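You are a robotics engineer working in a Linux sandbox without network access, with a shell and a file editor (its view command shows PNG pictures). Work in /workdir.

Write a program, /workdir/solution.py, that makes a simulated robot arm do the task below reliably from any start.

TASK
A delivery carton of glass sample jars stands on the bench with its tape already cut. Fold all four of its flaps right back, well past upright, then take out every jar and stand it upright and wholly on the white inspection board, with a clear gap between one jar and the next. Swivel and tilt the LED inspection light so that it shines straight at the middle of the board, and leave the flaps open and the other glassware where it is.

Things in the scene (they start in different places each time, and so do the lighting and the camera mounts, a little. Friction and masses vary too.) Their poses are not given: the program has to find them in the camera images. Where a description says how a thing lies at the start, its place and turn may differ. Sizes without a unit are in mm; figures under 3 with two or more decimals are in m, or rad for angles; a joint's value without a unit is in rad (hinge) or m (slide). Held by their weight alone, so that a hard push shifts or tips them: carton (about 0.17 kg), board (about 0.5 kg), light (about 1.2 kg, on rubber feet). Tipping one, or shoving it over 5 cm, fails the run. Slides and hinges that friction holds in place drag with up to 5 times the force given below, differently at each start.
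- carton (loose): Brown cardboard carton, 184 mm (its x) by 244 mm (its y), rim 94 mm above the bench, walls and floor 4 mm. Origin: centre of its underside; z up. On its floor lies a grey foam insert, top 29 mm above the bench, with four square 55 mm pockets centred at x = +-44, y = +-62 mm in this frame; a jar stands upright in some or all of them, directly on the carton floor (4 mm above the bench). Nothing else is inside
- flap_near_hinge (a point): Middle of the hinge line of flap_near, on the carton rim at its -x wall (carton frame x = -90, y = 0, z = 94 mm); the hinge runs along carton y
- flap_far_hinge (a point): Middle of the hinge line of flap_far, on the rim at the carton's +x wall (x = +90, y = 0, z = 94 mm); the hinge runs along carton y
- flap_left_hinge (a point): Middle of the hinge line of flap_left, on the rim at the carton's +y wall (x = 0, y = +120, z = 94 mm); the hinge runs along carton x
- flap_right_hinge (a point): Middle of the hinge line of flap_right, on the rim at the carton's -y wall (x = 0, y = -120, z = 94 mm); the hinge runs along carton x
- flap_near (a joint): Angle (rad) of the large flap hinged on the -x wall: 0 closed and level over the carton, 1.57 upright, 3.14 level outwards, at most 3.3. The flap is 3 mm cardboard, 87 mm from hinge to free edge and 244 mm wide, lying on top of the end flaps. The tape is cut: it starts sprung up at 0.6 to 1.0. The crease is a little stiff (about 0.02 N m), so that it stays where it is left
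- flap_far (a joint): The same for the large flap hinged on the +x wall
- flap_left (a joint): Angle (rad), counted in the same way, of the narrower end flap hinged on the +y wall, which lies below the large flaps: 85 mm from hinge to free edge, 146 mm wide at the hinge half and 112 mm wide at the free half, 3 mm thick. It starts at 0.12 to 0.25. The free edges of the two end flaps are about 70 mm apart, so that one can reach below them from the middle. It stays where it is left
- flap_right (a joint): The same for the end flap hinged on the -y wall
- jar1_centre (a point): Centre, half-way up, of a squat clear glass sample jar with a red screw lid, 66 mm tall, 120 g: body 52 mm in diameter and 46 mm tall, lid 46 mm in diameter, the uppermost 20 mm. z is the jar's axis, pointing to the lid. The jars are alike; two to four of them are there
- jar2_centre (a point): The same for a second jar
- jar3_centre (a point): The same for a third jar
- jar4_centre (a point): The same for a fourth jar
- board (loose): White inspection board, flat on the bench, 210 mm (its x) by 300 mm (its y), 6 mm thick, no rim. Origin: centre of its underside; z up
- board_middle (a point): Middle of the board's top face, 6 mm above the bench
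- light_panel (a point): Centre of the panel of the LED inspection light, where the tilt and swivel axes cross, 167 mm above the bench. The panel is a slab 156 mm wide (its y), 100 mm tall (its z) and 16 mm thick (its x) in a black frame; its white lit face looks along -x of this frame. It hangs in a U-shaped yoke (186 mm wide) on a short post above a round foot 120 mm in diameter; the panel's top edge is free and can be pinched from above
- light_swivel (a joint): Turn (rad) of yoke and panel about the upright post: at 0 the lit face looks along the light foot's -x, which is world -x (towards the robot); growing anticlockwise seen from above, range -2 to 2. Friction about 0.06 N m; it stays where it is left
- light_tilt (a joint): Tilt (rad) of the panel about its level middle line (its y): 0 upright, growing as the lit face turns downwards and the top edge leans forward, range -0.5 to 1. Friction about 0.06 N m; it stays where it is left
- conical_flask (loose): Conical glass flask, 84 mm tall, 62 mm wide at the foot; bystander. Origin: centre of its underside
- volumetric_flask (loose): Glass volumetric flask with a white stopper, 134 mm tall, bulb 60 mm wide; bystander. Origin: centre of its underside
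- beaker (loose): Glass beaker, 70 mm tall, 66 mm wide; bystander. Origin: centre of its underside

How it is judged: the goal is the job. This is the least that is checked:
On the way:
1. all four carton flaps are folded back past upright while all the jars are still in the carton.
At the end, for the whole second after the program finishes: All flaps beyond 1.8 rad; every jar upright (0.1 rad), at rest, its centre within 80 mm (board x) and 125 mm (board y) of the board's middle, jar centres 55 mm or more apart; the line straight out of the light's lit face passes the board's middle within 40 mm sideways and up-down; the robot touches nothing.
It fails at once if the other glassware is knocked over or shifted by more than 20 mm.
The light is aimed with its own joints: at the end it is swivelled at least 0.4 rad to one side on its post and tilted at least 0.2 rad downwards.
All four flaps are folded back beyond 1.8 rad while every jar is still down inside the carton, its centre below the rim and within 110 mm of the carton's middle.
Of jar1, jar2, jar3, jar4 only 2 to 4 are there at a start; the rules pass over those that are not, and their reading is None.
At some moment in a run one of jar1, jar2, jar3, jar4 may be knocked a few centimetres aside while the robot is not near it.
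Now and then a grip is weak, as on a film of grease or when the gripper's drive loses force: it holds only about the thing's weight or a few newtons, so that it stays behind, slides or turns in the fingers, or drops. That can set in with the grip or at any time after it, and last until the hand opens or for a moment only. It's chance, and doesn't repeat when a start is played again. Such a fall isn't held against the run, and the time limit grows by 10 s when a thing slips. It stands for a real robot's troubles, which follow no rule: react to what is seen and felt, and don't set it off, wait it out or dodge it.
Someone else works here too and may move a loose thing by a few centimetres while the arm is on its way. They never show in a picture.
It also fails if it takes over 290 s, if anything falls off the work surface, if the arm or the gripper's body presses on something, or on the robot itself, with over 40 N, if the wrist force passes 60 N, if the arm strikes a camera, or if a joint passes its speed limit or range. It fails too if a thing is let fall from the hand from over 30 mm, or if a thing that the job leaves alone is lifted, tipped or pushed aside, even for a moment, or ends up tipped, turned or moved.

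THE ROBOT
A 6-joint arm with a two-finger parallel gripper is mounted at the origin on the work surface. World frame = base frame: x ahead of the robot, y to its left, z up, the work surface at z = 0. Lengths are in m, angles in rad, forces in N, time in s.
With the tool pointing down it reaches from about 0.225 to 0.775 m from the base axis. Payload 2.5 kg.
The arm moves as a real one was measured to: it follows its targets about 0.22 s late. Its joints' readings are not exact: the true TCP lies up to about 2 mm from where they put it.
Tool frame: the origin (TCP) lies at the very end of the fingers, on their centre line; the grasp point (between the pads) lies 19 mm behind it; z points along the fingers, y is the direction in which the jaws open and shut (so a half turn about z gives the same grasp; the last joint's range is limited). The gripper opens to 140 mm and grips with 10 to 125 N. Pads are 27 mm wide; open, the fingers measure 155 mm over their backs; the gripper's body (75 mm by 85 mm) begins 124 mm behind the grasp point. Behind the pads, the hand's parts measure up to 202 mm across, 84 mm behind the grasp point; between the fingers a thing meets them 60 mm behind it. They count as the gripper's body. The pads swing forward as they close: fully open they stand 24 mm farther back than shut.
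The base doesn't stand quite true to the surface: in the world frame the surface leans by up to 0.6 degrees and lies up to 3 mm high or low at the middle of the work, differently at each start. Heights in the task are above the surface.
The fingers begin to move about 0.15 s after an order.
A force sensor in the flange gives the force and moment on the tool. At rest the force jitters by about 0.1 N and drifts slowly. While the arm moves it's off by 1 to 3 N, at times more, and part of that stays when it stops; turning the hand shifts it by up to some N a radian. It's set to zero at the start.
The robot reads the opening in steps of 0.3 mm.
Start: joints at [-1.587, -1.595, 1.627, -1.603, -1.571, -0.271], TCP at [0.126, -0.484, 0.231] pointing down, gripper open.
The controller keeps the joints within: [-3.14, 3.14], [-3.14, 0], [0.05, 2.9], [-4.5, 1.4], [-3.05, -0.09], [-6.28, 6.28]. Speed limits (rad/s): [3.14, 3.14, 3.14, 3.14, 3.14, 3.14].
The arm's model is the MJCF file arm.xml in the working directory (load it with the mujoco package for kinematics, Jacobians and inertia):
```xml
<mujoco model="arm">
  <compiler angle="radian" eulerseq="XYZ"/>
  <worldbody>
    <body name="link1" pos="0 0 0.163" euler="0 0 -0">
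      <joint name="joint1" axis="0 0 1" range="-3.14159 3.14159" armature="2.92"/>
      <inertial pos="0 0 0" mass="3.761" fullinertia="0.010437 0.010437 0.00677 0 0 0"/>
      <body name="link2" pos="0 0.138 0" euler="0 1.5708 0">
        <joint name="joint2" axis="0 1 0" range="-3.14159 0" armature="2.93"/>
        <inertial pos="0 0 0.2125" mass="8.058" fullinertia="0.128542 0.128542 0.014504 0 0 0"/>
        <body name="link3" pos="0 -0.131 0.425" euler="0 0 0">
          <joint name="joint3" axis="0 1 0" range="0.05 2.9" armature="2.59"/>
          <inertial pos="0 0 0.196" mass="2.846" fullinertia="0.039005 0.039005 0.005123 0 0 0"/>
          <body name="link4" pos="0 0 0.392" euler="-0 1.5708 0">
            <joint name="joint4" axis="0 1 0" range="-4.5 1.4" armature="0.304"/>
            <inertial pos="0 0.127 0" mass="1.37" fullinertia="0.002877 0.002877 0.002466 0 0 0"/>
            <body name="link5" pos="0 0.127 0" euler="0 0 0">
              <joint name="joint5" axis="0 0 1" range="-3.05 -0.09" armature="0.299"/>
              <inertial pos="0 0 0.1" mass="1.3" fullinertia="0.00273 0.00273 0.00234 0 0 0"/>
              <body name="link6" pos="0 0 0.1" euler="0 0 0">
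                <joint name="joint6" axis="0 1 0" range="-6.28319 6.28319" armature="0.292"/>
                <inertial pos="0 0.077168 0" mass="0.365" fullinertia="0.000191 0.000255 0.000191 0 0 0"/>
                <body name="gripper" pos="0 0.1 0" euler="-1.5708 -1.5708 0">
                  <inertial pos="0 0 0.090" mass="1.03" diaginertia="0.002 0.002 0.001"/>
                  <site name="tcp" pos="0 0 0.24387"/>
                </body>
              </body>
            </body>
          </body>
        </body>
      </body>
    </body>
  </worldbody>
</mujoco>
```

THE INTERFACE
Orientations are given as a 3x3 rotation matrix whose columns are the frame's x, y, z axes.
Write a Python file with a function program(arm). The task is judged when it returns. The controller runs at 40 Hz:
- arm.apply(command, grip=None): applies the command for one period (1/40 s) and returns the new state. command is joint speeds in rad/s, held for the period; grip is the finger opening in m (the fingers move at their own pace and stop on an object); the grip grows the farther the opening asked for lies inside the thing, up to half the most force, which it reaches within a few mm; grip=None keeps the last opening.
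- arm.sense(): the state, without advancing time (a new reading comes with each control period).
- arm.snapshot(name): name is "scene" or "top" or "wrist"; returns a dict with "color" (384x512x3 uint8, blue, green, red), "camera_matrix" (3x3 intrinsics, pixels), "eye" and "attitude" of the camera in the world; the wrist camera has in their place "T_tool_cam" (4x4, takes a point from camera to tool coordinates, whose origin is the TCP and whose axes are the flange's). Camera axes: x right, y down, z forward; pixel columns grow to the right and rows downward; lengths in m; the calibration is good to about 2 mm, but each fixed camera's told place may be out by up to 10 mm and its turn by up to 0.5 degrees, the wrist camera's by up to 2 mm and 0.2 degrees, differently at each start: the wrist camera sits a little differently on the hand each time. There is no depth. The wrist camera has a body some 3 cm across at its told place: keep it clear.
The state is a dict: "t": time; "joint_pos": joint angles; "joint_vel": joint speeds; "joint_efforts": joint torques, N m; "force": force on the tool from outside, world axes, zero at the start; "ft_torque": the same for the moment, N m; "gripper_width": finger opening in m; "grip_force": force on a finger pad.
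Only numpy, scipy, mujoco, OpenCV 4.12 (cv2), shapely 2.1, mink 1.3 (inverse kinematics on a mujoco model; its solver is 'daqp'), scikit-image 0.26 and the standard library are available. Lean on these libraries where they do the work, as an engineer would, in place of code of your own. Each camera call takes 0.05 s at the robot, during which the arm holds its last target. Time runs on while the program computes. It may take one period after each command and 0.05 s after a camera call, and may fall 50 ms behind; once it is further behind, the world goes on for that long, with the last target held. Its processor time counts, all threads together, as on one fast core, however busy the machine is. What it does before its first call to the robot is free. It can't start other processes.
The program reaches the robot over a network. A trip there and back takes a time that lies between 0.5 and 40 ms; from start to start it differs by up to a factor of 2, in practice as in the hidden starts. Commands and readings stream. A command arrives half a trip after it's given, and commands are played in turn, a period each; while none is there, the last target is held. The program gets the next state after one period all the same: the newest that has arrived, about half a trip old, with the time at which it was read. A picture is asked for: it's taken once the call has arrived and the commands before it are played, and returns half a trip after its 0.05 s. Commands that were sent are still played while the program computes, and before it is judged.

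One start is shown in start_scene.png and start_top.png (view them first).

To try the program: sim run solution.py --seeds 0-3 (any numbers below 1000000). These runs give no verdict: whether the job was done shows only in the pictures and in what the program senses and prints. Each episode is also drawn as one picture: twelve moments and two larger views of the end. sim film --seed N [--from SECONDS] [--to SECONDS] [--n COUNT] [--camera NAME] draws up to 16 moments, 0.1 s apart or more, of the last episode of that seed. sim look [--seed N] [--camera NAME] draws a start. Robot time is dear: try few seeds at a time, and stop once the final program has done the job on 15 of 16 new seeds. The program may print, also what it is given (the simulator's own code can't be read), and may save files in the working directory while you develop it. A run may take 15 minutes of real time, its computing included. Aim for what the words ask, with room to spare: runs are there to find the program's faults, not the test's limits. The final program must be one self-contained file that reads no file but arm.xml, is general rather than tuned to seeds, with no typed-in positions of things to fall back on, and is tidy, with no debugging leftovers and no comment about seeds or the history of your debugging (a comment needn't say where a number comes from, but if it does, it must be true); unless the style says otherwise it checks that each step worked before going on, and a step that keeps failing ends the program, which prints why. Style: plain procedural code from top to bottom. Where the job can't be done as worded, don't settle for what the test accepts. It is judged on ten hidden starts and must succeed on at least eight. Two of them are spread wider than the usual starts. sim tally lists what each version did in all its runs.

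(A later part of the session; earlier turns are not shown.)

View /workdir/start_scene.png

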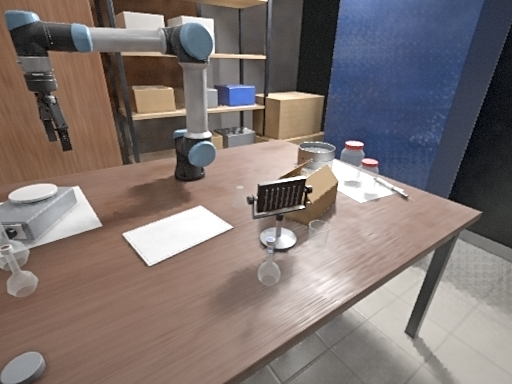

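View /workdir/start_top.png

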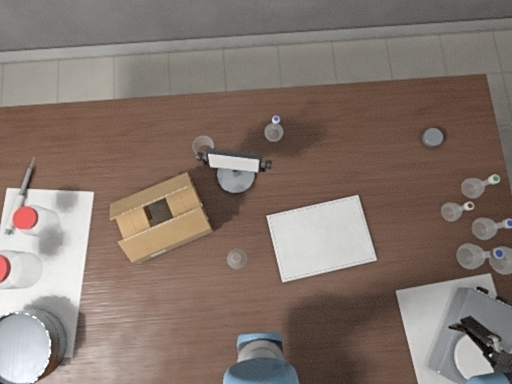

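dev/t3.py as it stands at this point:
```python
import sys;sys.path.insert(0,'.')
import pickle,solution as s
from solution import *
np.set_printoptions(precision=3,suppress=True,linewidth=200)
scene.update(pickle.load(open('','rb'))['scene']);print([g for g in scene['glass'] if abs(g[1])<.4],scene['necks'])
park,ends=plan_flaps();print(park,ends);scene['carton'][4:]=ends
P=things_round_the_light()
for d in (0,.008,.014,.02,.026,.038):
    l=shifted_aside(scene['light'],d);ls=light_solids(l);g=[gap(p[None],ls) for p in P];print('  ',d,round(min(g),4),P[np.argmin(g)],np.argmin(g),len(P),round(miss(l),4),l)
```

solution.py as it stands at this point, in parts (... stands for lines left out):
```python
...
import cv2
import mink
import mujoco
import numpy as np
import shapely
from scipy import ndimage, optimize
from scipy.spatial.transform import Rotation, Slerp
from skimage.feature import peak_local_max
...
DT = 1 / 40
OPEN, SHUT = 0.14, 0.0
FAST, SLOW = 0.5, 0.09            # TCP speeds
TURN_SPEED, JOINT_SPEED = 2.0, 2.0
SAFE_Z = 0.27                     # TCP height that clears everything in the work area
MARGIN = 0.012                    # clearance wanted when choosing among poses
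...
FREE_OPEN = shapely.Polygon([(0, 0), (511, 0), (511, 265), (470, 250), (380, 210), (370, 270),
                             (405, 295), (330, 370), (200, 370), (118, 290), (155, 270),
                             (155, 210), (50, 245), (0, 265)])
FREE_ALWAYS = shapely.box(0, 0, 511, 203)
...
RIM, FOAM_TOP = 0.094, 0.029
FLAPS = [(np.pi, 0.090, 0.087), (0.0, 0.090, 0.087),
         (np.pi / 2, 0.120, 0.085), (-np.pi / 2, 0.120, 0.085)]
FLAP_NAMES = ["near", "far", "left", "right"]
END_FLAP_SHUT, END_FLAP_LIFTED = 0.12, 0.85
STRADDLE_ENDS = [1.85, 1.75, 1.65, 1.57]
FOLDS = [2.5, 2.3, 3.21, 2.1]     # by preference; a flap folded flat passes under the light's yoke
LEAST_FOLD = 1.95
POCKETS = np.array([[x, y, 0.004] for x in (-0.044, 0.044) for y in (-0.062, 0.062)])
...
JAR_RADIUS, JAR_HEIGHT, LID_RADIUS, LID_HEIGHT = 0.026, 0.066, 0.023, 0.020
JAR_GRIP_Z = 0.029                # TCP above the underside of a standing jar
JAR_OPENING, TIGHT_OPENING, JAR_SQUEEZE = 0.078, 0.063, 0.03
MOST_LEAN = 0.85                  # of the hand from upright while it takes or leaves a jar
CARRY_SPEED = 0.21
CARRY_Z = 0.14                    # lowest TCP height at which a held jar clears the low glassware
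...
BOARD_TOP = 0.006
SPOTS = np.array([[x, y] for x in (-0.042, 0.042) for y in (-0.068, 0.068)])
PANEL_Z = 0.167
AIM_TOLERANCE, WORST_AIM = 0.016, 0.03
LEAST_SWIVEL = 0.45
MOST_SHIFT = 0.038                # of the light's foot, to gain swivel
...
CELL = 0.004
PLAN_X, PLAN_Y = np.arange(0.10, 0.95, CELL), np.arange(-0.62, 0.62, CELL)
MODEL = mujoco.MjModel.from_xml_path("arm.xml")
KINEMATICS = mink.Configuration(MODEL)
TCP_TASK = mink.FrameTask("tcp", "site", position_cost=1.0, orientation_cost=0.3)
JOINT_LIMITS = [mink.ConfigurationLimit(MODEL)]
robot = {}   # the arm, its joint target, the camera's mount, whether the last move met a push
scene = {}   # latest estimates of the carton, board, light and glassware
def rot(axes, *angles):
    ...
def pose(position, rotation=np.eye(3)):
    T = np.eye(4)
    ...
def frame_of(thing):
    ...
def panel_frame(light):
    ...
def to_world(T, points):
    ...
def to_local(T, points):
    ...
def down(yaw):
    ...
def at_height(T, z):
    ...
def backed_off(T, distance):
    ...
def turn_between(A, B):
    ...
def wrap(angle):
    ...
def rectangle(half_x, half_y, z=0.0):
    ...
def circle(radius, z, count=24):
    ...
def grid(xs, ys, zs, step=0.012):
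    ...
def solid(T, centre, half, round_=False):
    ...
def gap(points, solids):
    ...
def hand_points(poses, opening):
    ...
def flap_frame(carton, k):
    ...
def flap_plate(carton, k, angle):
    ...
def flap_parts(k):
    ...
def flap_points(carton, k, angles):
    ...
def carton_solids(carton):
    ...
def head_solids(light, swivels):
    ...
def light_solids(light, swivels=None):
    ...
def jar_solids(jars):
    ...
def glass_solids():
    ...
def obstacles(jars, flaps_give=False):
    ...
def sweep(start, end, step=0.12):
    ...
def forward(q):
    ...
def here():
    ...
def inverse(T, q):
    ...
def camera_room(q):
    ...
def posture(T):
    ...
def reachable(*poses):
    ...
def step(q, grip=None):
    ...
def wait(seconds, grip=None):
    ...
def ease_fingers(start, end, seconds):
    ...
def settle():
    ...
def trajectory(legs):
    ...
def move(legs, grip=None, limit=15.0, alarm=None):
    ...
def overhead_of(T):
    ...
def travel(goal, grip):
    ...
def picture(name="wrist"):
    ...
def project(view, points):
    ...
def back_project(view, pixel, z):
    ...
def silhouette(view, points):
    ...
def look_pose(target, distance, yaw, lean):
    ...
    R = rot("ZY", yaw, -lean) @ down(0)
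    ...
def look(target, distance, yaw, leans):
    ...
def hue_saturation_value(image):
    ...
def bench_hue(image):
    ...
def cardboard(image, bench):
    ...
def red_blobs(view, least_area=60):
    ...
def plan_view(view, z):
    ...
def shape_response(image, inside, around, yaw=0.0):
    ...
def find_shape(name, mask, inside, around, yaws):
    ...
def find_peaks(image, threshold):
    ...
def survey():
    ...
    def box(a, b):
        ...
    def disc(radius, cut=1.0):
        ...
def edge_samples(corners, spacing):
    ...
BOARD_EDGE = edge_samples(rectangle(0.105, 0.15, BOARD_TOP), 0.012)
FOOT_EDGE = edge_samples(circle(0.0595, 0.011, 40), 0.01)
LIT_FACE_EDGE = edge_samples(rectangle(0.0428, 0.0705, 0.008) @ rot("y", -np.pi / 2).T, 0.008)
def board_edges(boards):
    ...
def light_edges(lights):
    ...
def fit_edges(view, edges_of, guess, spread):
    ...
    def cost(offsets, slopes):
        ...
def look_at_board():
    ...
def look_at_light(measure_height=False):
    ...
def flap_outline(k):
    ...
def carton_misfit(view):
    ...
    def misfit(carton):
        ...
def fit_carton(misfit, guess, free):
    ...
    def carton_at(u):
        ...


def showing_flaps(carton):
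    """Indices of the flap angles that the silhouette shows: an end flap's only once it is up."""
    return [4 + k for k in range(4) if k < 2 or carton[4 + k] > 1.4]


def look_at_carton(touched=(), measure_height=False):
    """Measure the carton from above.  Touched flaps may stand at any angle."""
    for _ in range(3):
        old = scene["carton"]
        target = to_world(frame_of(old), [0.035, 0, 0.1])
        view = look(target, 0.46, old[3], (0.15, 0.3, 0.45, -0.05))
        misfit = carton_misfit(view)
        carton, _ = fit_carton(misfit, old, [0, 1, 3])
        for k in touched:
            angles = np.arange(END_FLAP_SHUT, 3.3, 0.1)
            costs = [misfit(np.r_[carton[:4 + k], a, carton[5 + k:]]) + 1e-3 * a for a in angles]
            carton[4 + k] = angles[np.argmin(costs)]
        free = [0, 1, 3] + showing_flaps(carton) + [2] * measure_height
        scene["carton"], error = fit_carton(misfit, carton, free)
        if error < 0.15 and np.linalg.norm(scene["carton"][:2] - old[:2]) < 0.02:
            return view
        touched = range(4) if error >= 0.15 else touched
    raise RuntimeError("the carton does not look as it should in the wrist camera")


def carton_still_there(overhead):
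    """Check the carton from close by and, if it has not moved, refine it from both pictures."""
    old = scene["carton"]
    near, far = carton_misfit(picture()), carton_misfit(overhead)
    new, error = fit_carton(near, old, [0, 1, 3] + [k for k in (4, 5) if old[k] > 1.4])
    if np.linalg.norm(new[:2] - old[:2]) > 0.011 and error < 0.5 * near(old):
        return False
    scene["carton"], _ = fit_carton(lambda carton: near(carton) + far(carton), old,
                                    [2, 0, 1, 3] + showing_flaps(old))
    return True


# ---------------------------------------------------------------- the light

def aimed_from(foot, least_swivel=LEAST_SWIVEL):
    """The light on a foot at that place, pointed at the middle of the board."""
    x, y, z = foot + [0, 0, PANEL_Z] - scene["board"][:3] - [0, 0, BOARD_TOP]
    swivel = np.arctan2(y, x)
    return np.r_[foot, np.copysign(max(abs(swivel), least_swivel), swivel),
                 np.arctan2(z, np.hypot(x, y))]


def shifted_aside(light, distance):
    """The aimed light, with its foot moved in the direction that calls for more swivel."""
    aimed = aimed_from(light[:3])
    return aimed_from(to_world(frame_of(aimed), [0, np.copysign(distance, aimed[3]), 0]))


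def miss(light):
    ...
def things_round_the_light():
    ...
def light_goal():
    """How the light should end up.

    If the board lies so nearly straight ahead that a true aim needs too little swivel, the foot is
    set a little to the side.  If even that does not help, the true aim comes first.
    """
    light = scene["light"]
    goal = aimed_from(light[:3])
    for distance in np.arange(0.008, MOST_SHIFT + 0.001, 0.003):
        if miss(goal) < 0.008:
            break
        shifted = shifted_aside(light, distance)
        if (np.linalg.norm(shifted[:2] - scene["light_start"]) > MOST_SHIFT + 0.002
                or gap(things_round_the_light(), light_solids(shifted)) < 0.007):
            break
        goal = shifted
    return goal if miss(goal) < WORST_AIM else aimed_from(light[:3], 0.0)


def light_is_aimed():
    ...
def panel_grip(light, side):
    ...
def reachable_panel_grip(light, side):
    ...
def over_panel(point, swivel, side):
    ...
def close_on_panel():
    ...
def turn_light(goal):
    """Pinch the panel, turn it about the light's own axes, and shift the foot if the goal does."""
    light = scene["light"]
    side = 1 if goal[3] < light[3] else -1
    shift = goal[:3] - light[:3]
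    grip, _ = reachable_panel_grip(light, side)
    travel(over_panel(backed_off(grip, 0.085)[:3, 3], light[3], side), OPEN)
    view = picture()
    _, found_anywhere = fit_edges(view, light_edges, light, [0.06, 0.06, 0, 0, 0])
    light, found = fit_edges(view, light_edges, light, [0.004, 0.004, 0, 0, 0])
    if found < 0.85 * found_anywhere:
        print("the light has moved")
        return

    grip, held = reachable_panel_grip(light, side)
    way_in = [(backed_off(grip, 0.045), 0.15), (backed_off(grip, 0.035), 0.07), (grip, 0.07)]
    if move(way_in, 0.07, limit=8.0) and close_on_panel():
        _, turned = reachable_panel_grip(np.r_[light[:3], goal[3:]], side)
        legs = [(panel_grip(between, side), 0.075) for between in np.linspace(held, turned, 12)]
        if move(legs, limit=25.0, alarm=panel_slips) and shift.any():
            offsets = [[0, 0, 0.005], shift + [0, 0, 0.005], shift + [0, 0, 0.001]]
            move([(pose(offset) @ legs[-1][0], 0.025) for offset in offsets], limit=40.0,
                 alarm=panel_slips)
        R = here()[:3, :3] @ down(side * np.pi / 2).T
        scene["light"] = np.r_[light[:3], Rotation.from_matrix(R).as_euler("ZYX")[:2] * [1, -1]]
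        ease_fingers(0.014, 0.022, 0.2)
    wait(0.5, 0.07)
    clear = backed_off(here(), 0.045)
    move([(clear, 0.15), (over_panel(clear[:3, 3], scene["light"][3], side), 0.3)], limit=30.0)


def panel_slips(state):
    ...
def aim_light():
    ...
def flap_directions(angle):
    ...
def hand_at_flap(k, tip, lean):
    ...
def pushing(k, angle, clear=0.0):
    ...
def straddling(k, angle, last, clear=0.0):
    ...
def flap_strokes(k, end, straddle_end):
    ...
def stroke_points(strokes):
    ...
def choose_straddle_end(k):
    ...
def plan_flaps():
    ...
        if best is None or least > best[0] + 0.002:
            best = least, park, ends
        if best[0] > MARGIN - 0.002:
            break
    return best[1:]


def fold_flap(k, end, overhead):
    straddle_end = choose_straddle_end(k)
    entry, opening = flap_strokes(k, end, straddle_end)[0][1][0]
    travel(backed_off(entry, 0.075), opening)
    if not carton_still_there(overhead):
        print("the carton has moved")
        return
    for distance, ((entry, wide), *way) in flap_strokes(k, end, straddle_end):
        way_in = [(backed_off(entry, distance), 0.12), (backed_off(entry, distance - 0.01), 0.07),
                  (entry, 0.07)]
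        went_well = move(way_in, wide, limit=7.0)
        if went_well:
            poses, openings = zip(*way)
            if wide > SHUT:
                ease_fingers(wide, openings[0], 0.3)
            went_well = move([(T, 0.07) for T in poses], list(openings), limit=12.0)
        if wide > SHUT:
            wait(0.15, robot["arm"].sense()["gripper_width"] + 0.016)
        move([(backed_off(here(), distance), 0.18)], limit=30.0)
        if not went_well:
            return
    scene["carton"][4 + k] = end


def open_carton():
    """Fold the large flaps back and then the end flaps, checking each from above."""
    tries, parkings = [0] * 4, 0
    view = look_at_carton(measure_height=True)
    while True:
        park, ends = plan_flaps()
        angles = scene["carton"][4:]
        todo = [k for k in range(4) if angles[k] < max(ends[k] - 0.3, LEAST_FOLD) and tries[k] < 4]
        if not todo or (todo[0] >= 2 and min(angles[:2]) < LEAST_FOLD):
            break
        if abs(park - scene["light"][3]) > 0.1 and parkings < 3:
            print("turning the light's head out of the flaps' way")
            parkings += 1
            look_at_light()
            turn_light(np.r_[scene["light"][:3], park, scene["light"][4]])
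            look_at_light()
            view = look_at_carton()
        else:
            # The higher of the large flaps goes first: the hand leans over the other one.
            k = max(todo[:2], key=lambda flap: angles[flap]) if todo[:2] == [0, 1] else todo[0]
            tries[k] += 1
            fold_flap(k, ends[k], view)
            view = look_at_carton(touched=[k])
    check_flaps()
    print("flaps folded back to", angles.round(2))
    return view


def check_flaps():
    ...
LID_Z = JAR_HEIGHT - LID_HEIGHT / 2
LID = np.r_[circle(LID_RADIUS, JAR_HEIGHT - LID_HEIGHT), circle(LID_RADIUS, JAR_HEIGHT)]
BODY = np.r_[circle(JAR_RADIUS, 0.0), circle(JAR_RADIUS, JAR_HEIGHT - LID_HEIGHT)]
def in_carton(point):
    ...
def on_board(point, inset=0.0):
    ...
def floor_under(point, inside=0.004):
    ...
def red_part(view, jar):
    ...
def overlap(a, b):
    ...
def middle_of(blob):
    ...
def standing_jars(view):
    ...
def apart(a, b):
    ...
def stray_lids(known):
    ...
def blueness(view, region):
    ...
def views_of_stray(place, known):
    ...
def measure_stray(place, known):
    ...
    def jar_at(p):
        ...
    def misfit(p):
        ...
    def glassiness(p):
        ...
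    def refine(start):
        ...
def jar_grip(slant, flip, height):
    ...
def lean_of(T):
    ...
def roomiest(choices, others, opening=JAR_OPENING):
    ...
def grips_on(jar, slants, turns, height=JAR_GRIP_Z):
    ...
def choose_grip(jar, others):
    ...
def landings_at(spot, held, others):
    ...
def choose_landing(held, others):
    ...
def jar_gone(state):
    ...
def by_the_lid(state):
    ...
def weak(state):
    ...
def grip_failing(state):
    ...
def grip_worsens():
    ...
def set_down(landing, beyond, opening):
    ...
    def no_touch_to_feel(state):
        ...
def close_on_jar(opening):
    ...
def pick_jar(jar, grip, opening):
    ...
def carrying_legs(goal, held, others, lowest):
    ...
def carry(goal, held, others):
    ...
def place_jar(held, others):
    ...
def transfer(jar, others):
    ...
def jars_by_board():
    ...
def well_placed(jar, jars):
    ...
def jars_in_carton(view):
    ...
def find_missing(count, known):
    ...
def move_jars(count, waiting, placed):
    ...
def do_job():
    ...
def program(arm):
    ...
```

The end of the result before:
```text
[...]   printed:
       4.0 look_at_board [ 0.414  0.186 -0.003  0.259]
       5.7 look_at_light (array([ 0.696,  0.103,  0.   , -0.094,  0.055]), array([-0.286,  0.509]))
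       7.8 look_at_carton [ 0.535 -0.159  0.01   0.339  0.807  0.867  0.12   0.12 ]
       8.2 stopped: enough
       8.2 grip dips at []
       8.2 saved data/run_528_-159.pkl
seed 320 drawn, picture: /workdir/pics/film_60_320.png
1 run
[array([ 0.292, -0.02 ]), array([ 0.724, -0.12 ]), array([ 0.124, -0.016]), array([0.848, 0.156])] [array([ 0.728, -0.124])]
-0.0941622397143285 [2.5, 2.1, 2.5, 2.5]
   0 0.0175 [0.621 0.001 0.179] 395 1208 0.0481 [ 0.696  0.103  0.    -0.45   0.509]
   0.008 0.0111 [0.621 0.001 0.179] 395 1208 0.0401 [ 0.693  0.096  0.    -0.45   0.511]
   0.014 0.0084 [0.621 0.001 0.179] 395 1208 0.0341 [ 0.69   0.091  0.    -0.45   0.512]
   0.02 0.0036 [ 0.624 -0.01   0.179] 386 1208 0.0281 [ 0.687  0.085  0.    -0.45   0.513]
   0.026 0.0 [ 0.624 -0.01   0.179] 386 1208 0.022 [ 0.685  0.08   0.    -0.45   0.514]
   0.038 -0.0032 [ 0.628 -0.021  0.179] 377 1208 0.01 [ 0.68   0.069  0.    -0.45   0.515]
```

```bash
cd /workdir && python - <<'E'
s=open('solution.py').read()
def rep(a,b):
    global s
    assert s.count(a)==1,a
    s=s.replace(a,b)
def between(a,b): return s[s.index(a):s.index(b)]
rep(between('def shifted_aside(','def miss('),'''def shifted_aside(light, distance, veer=0.0):
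    """The aimed light, with its foot moved in about the direction that calls for more swivel."""
    aimed = aimed_from(light[:3])
    shift = rot("z", veer) @ [0, np.copysign(distance, aimed[3]), 0]
    return aimed_from(to_world(frame_of(aimed), shift))


''')
rep(between('''    goal = aimed_from(light[:3])
    for distance''','    return goal if miss(goal) < WORST_AIM'),'''    goal = aimed_from(light[:3])
    in_the_way = things_round_the_light()
    for veer in (0.0, 0.3, -0.3, 0.6, -0.6, 0.9, -0.9):
        for distance in np.arange(0.008, MOST_SHIFT + 0.001, 0.003):
            if miss(goal) < 0.008:
                return goal
            shifted = shifted_aside(light, distance, veer)
            if (np.linalg.norm(shifted[:2] - scene["light_start"]) > MOST_SHIFT + 0.002
                    or gap(in_the_way, light_solids(shifted)) < 0.007):
                break
            goal = min(goal, shifted, key=miss)
''')
rep(between('def carton_still_there(','# ---------------------------------------------------------------- the light'),'''def carton_still_there(overhead):
    """Refine the carton from the overhead picture and a close one.  Returns whether they agree."""
    near, far = carton_misfit(picture()), carton_misfit(overhead)
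    both, _ = fit_carton(lambda carton: near(carton) + far(carton), scene["carton"],
                         [2, 0, 1, 3] + showing_flaps(scene["carton"]))
    alone, error = fit_carton(near, both, [0, 1, 3] + [k for k in (4, 5) if both[k] > 1.4])
    if np.linalg.norm(alone[:2] - scene["carton"][:2]) > 0.011 and error + far(scene["carton"]) < 0.5 * (near(both) + far(both)):
        return False
    scene["carton"] = both
    return True


''')
open('solution.py','w').write(s)
E
echo "print(light_goal(),miss(light_goal()))" >> dev/t3.py; python dev/t3.py | tail -1
cat > dev/t4.py <<'E'
import sys;sys.path.insert(0,'.')
import pickle,glob,os,copy,solution as s
from solution import *
from multiprocessing import Pool
np.set_printoptions(precision=1,suppress=True,linewidth=200)
def job(f):
    rng=np.random.default_rng(0);V=pickle.load(open(f,'rb'))['views'];R=[]
    for i,v in enumerate(V):
        if v['who']!='carton_still_there':continue
        over=[u for u in V[:i] if u['who']=='look_at_carton'][-1]
        for d in (0,0,0,0,.016,.016,.03,.03):
            scene.clear();scene.update(copy.deepcopy(v['scene']));a=rng.uniform(0,6.3)
            sh=np.r_[d*np.cos(a),d*np.sin(a),0];scene['carton'][:3]+=sh
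            near,far=carton_misfit(v),carton_misfit(dict(over,camera=pose(sh)@over['camera']))
            c=scene['carton'];c[2]+=rng.uniform(-.004,.006);old,e0=fit_carton(far,c,[0,1,3]+showing_flaps(c))
            both,eb=fit_carton(lambda c:near(c)+far(c),old,[2,0,1,3]+showing_flaps(old))
            al,ea=fit_carton(near,both,[0,1,3]+[k for k in(4,5) if both[k]>1.4])
            R.append((d,np.linalg.norm(al[:2]-old[:2]),np.linalg.norm(al[:2]-both[:2]),np.linalg.norm(both[:2]-old[:2]),eb,ea,e0,both[2]-v['scene']['carton'][2]))
    return R
R=np.array(sum(Pool(4).map(job,['data/run_532_308.pkl','data/run_588_116.pkl','data/run_452_288.pkl']),[]))
for d in (0,.016,.03):
    r=R[R[:,0]==d];print(d);print(np.percentile(np.c_[1000*r[:,1:],r[:,4]/(r[:,5]+r[:,6]),1000*(r[:,4]-r[:,5]-r[:,6])],[0,10,50,90,100],axis=0))
E
OMP_NUM_THREADS=1 python dev/t4.py
```

```text
[ 0.702  0.066  0.    -0.45   0.484] 0.016681603227057407
0
[[  0.1   0.1   0.3  13.4   4.2   6.4  -7.7   0.5 -15.1]
 [  2.    0.3   0.6  19.1   4.4   8.1  -5.5   0.9  -3.1]
 [  3.6   1.3   2.3  42.9   9.2  16.1  -0.9   1.2   8.8]
 [  5.2   3.1   3.6  64.7  12.8  50.    2.1   2.4  23.2]
 [ 13.5  11.8   5.5  76.8  16.5  59.8   3.9   2.8  38.2]]
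0.016
[[  6.1   0.4   1.   71.5   5.4   6.5  -2.6   1.1   5.8]
 [  8.6   0.8   3.2  84.8   7.1   9.4  -1.6   1.7  34.3]
 [ 16.    4.8   8.9 108.6  14.8  18.6   8.4   2.7  75.4]
 [ 32.6  25.5  17.4 157.9  51.8  50.9  23.1   5.5  98.2]
 [ 53.1  37.1  18.4 190.   56.3  60.   55.1   9.  121.9]]
0.03
[[ 12.3   0.2   1.1  74.9   4.6   6.5  -5.1   1.4  26.7]
 [ 18.8   0.3   3.1  82.6   5.9   7.8  -2.9   1.8  46.4]
 [ 28.3   5.3  21.1 185.3  15.6  16.8  20.9   3.3 127.3]
 [ 50.5  31.3  29.8 221.   48.2  48.4  81.2  10.4 176.6]
 [108.5  79.2  36.6 249.   93.9  57.2 146.3  16.4 225.8]]
```

```bash
cd /workdir && python - <<'E'
s=open('solution.py').read()
def rep(a,b):
    global s
    assert s.count(a)==1,a
    s=s.replace(a,b)
def between(a,b): return s[s.index(a):s.index(b)]
rep(between('def carton_still_there(','# ---------------------------------------------------------------- the light'),'''def carton_seems_moved(close):
    misfit, old = carton_misfit(close), scene["carton"]
    new, error = fit_carton(misfit, old, [0, 1, 3] + [k for k in (4, 5) if old[k] > 1.4])
    return np.linalg.norm(new[:2] - old[:2]) > 0.011 and error < 0.5 * misfit(old)


def refine_carton(close, overhead):
    near, far, old = carton_misfit(close), carton_misfit(overhead), scene["carton"]
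    scene["carton"], _ = fit_carton(lambda carton: near(carton) + far(carton), old,
                                    [2, 0, 1, 3] + showing_flaps(old))


''')
rep('def fold_flap(k, end, overhead):','def fold_flap(k, end, overhead, first_try):')
rep('''    if not carton_still_there(overhead):
        print("the carton has moved")
        return
''','''    close = picture()
    if first_try and carton_seems_moved(close):
        print("the carton may have moved: measuring it again")
        return
    refine_carton(close, overhead)
''')
rep('fold_flap(k, ends[k], view)','fold_flap(k, ends[k], view, tries[k] == 1)')
rep('''    _, found_anywhere = fit_edges''','''    _, found_anywhere = fit_edges''')
open('solution.py','w').write(s)
E
awk 'length>100' solution.py; OMP_NUM_THREADS=1 python dev/kin.py "range(260)"
```

```text
39 t=125 self=0.086 light=0.068 arm=0.141 q6=1.9    miss 0.005 sw -0.45 shift 0.008
48 t=132 self=0.084 light=0.047 arm=0.127 q6=1.9    miss 0.012 sw 0.45 shift 0.038
69 t=125 self=0.105 light=0.086 arm=1.000 q6=1.5    miss 0.006 sw 0.45 shift 0.029
109 t=123 self=0.053 light=0.078 arm=1.000 q6=2.9    miss 0.008 sw -0.45 shift 0.017
162 t=120 self=0.059 light=0.076 arm=0.125 q6=2.6    miss 0.005 sw -0.45 shift 0.011
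169 t=125 self=0.086 light=0.067 arm=0.122 q6=1.9    miss 0.006 sw -0.45 shift 0.014
176 t=121 self=0.099 light=0.043 arm=0.091 q6=1.6    miss 0.005 sw 0.45 shift 0.008
178 t=134 self=0.074 light=0.051 arm=0.133 q6=2.2    miss 0.007 sw 0.45 shift 0.029
199 t=126 self=0.098 light=0.084 arm=1.000 q6=1.7    miss 0.005 sw 0.45 shift 0.038
239 t=123 self=0.054 light=0.093 arm=1.000 q6=2.9    miss 0.004 sw -0.45 shift 0.008
[119.35    0.015] [140.05    0.105]
```

```bash
cd /workdir && sim run solution.py --seeds 320,330-337 | grep -v drawn
```

```text
seed 320: ran (175.82 s, 9.88 s of it while the program computed)
  peaks (forces smoothed over 0.04 s; joint_speed as a share of its limit): {'wrist_N': 21.32, 'joint_speed': 0.63}; upsets: ['jar4 knocked at 50.0 s']
  printed:
    flaps folded back to [2.47 2.08 2.4  2.49]
    the grip on the jar is poor: gripping again
    done: 4 jars on the board; the light is aimed within 17 mm of its middle
seed 330: ran (193.27 s, 9.3 s of it while the program computed)
  peaks (forces smoothed over 0.04 s; joint_speed as a share of its limit): {'wrist_N': 11.0, 'joint_speed': 0.63}; upsets: ['jar4 knocked at 36.4 s']
  printed:
    turning the light's head out of the flaps' way
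    flaps folded back to [2.42 2.48 2.5  3.17]
    done: 4 jars on the board; the light is aimed within 3 mm of its middle
seed 331: ran (135.0 s, 6.83 s of it while the program computed)
  peaks (forces smoothed over 0.04 s; joint_speed as a share of its limit): {'wrist_N': 14.76, 'joint_speed': 0.63}; upsets: ['jar3 knocked at 30.1 s', 'board was moved 25 mm at 81.0 s']
  printed:
    flaps folded back to [2.43 2.51 2.42 2.45]
    the board has moved
    done: 2 jars on the board; the light is aimed within 4 mm of its middle
seed 332: ran (170.1 s, 8.05 s of it while the program computed)
  peaks (forces smoothed over 0.04 s; joint_speed as a share of its limit): {'wrist_N': 13.49, 'joint_speed': 0.63}; upsets: ['board was moved 22 mm at 95.5 s']
  printed:
    turning the light's head out of the flaps' way
    flaps folded back to [2.43 2.47 2.43 3.11]
    the board has moved
    done: 3 jars on the board; the light is aimed within 5 mm of its middle
seed 333: ran (180.55 s, 7.27 s of it while the program computed)
  peaks (forces smoothed over 0.04 s; joint_speed as a share of its limit): {'wrist_N': 11.56, 'joint_speed': 0.63}; upsets: ['jar3 knocked at 26.7 s']
  printed:
    flaps folded back to [2.5  3.3  2.39 2.33]
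    done: 4 jars on the board; the light is aimed within 7 mm of its middle
seed 334: ran (156.92 s, 8.35 s of it while the program computed)
  peaks (forces smoothed over 0.04 s; joint_speed as a share of its limit): {'wrist_N': 19.9, 'joint_speed': 0.63}; upsets: ['jar1 knocked at 42.2 s', 'board was moved 20 mm at 82.9 s']
  printed:
    flaps folded back to [2.42 2.49 2.39 3.14]
    the grip on the jar is poor: gripping again
    the board has moved
    done: 3 jars on the board; the light is aimed within 4 mm of its middle
seed 335: ran (138.17 s, 8.92 s of it while the program computed)
  peaks (forces smoothed over 0.04 s; joint_speed as a share of its limit): {'wrist_N': 17.72, 'joint_speed': 0.63}
  printed:
    flaps folded back to [2.4  2.41 3.16 2.48]
    done: 2 jars on the board; the light is aimed within 3 mm of its middle
seed 336: ran (173.67 s, 8.66 s of it while the program computed)
  peaks (forces smoothed over 0.04 s; joint_speed as a share of its limit): {'wrist_N': 14.45, 'joint_speed': 0.63}; upsets: ['board was moved 33 mm at 97.5 s']
  printed:
    turning the light's head out of the flaps' way
    flaps folded back to [2.46 3.16 3.13 2.45]
    the board has moved
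    done: 3 jars on the board; the light is aimed within 4 mm of its middle
seed 337: ran (172.6 s, 7.62 s of it while the program computed)
  peaks (forces smoothed over 0.04 s; joint_speed as a share of its limit): {'wrist_N': 18.42, 'joint_speed': 0.63}
  printed:
    flaps folded back to [2.48 2.53 2.46 2.46]
    the jar is slipping: putting it back
    done: 3 jars on the board; the light is aimed within 5 mm of its middle
9 run
```

```bash
cd /workdir && sim run solution.py --seeds 338-345 | grep -v drawn; python - <<'E'
import cv2,glob,os,numpy as np
T=[]
for s in range(330,346):
    f=max(glob.glob(f'pics/film_*_{s}.png'),key=os.path.getmtime);im=cv2.imread(f)[675:,600:][60:400,60:540].copy()
    cv2.putText(im,str(s),(4,20),0,.7,(0,0,255),2);T.append(im)
cv2.imwrite('m.png',np.vstack([np.hstack(T[i:i+4]) for i in range(0,16,4)]))
E
sim tally | tail -12
```

View /workdir/m.png

```text
seed 338: ran (185.69 s, 9.8 s of it while the program computed)
  peaks (forces smoothed over 0.04 s; joint_speed as a share of its limit): {'wrist_N': 17.83, 'joint_speed': 0.63}; upsets: ['jar3 knocked at 16.1 s']
  printed:
    flaps folded back to [2.47 2.48 2.49 2.46]
    the grip on the jar is poor: gripping again
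    the grip on the jar is poor: gripping again
    done: 4 jars on the board; the light is aimed within 10 mm of its middle
seed 339: ran (139.52 s, 6.49 s of it while the program computed)
  peaks (forces smoothed over 0.04 s; joint_speed as a share of its limit): {'wrist_N': 15.24, 'joint_speed': 0.63}; upsets: ['board was moved 16 mm at 84.4 s']
  printed:
    flaps folded back to [2.43 2.44 2.38 2.47]
    the board has moved
    done: 2 jars on the board; the light is aimed within 11 mm of its middle
seed 340: ran (172.13 s, 8.08 s of it while the program computed)
  peaks (forces smoothed over 0.04 s; joint_speed as a share of its limit): {'wrist_N': 16.53, 'joint_speed': 0.63}; upsets: ['board was moved 23 mm at 80.2 s']
  printed:
    flaps folded back to [2.46 2.49 2.49 2.44]
    the board has moved
    done: 4 jars on the board; the light is aimed within 8 mm of its middle
seed 341: ran (195.35 s, 9.93 s of it while the program computed)
  peaks (forces smoothed over 0.04 s; joint_speed as a share of its limit): {'wrist_N': 13.39, 'joint_speed': 0.63}; upsets: ['board was moved 29 mm at 101.2 s']
  printed:
    turning the light's head out of the flaps' way
    the carton may have moved: measuring it again
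    flaps folded back to [2.39 2.49 2.45 2.52]
    the board has moved
    done: 4 jars on the board; the light is aimed within 6 mm of its middle
seed 342: ran (159.17 s, 8.35 s of it while the program computed)
  peaks (forces smoothed over 0.04 s; joint_speed as a share of its limit): {'wrist_N': 12.27, 'joint_speed': 0.63}; upsets: ['jar1 knocked at 29.9 s', 'board was moved 17 mm at 82.9 s']
  printed:
    flaps folded back to [2.46 2.44 2.43 3.13]
    the board has moved
    the grip on the jar is poor: gripping again
    done: 3 jars on the board; the light is aimed within 4 mm of its middle
seed 343: ran (138.3 s, 7.43 s of it while the program computed)
  peaks (forces smoothed over 0.04 s; joint_speed as a share of its limit): {'wrist_N': 10.96, 'joint_speed': 0.63}; upsets: ['board was moved 22 mm at 82.1 s']
  printed:
    flaps folded back to [2.42 2.44 2.42 2.43]
    the board has moved
    done: 2 jars on the board; the light is aimed within 10 mm of its middle
seed 344: ran (172.43 s, 8.99 s of it while the program computed)
  peaks (forces smoothed over 0.04 s; joint_speed as a share of its limit): {'wrist_N': 16.63, 'joint_speed': 0.63}
  printed:
    flaps folded back to [2.43 2.48 2.45 2.47]
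    done: 4 jars on the board; the light is aimed within 6 mm of its middle
seed 345: ran (136.22 s, 7.86 s of it while the program computed)
  peaks (forces smoothed over 0.04 s; joint_speed as a share of its limit): {'wrist_N': 18.02, 'joint_speed': 0.62}; upsets: ['board was moved 20 mm at 82.5 s']
  printed:
    flaps folded back to [2.53 2.49 2.52 2.49]
    the board has moved
    done: 2 jars on the board; the light is aimed within 3 mm of its middle
8 run
version 9, dev/run.py: 3 runs, on seeds 1,48,203; peak wrist force 23 N, highest fall 0 mm, largest shift of a thing to be left alone 0 mm
version 10, dev/run.py: 1 runs, on seeds 27; peak wrist force 20 N, highest fall 0 mm, largest shift of a thing to be left alone 0 mm
version 11, solution.py: 8 runs, on seeds 300-307; peak wrist force 63 N, highest fall 2 mm, largest shift of a thing to be left alone 0 mm
version 12, dev/run.py: 2 runs, on seeds 300-301; peak wrist force 16 N, highest fall 0 mm, largest shift of a thing to be left alone 0 mm
version 13, dev/run.py: 2 runs, on seeds 2,300; peak wrist force 16 N, highest fall 144 mm, largest shift of a thing to be left alone 0 mm
version 14, solution.py: 8 runs, on seeds 310-317; peak wrist force 47 N, highest fall 0 mm, largest shift of a thing to be left alone 0 mm
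version 15, dev/run.py: 1 runs, on seeds 316; peak wrist force 40 N, highest fall 0 mm, largest shift of a thing to be left alone 0 mm
version 16, dev/run.py: 2 runs, on seeds 48,316; peak wrist force 7 N, highest fall 0 mm, largest shift of a thing to be left alone 0 mm
version 17, solution.py: 8 runs, on seeds 320-327; peak wrist force 22 N, highest fall 0 mm, largest shift of a thing to be left alone 0 mm
version 18, dev/run.py: 1 runs, on seeds 327; peak wrist force 3 N, highest fall 0 mm, largest shift of a thing to be left alone 0 mm
version 19, dev/run.py: 1 runs, on seeds 320; peak wrist force 2 N, highest fall 0 mm, largest shift of a thing to be left alone 0 mm
version 20, solution.py as it stands: 17 runs, on seeds 320,330-345; peak wrist force 21 N, highest fall 0 mm, largest shift of a thing to be left alone 0 mm
```

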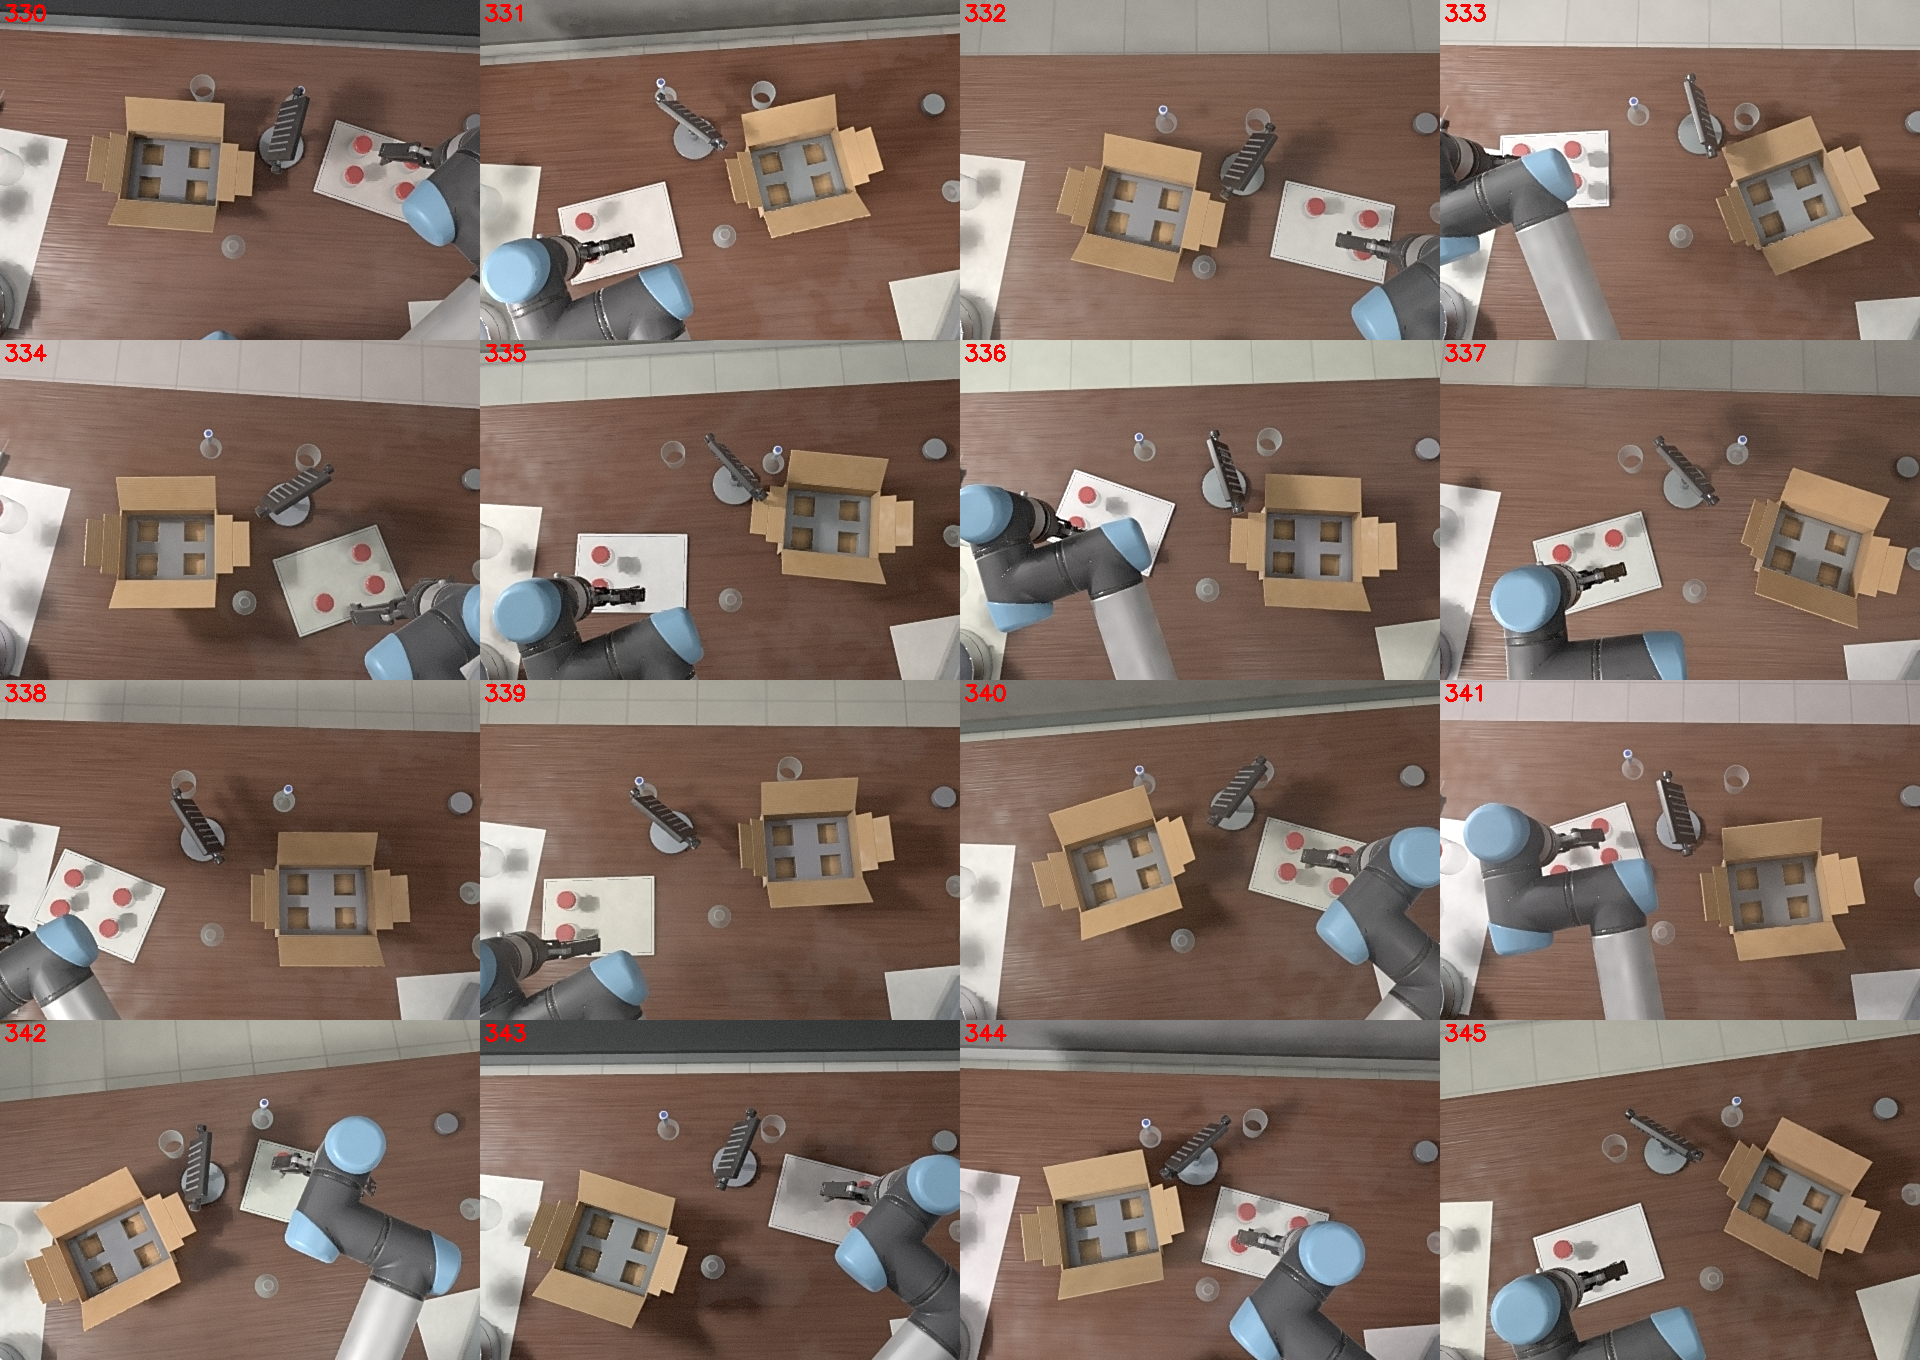

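```bash
cd /workdir && python - <<'E'
import cv2,glob,os,numpy as np,re,ast
T=[]
for s in range(330,346):
    f=max(glob.glob(f'pics/film_*_{s}.png'),key=os.path.getmtime);im=cv2.imread(f)[675:,:600][50:280,140:460].copy()
    cv2.putText(im,str(s),(4,20),0,.7,(0,255,255),2);T.append(im)
cv2.imwrite('m.png',np.vstack([np.hstack(T[i:i+4]) for i in range(0,16,4)]))
s=open('solution.py').read();t=ast.parse(s)
names=[n.name for n in t.body if isinstance(n,ast.FunctionDef)]+[x.id for n in t.body if isinstance(n,ast.Assign) for tg in n.targets for x in ast.walk(tg) if isinstance(x,ast.Name)]
print([n for n in names if len(re.findall(r'\b'+n+r'\b',s))<2])
E
grep -n -i -E "seed|debug|todo\b:|open\(|pickle|imwrite" solution.py; wc -l solution.py
```

View /workdir/m.png

```text
['program']
601:            cost, np.c_[offset - reach, offset + reach], x0=offset, seed=0, popsize=20, maxiter=70,
1489:        if len(jars) >= count and not todo:
1541 solution.py
```

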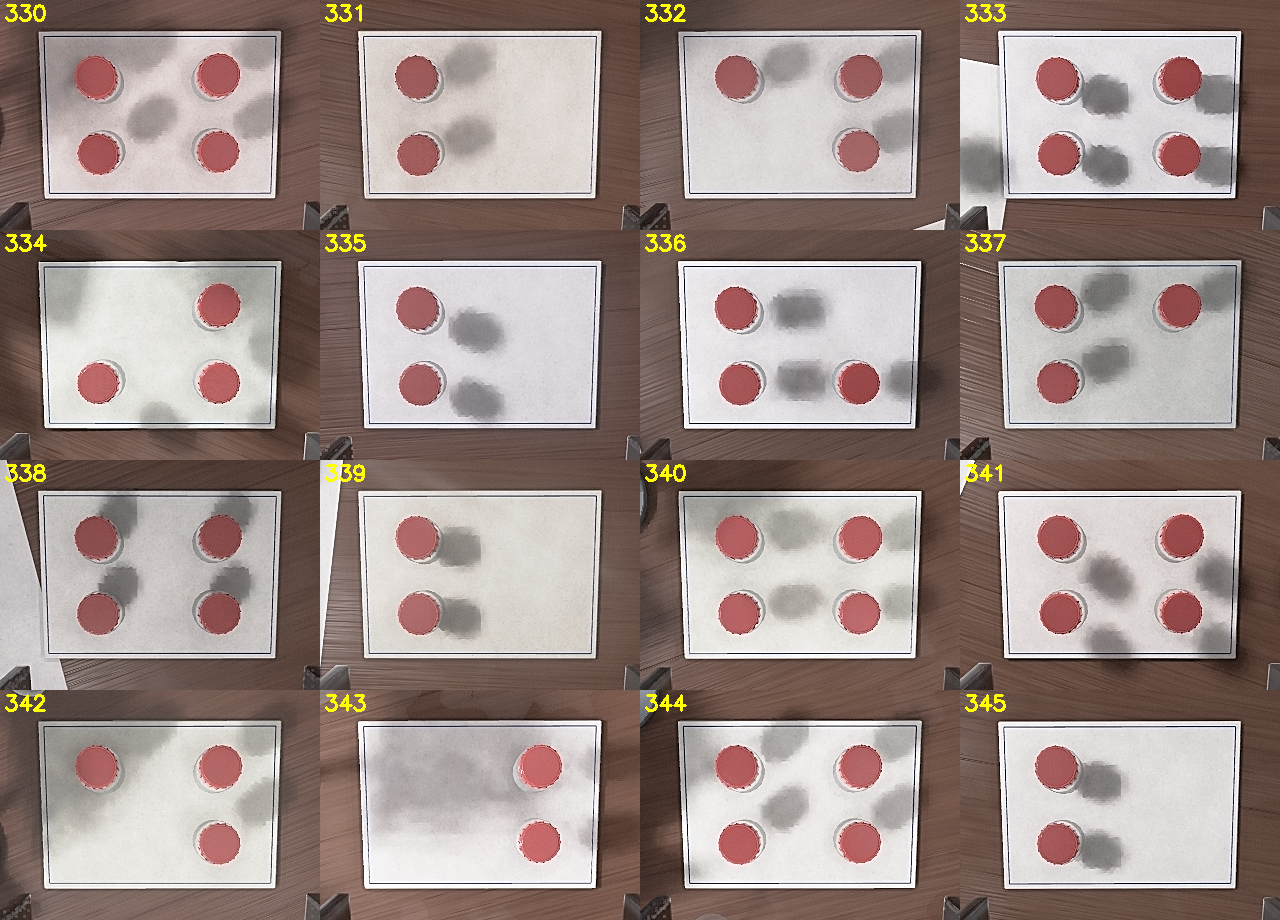

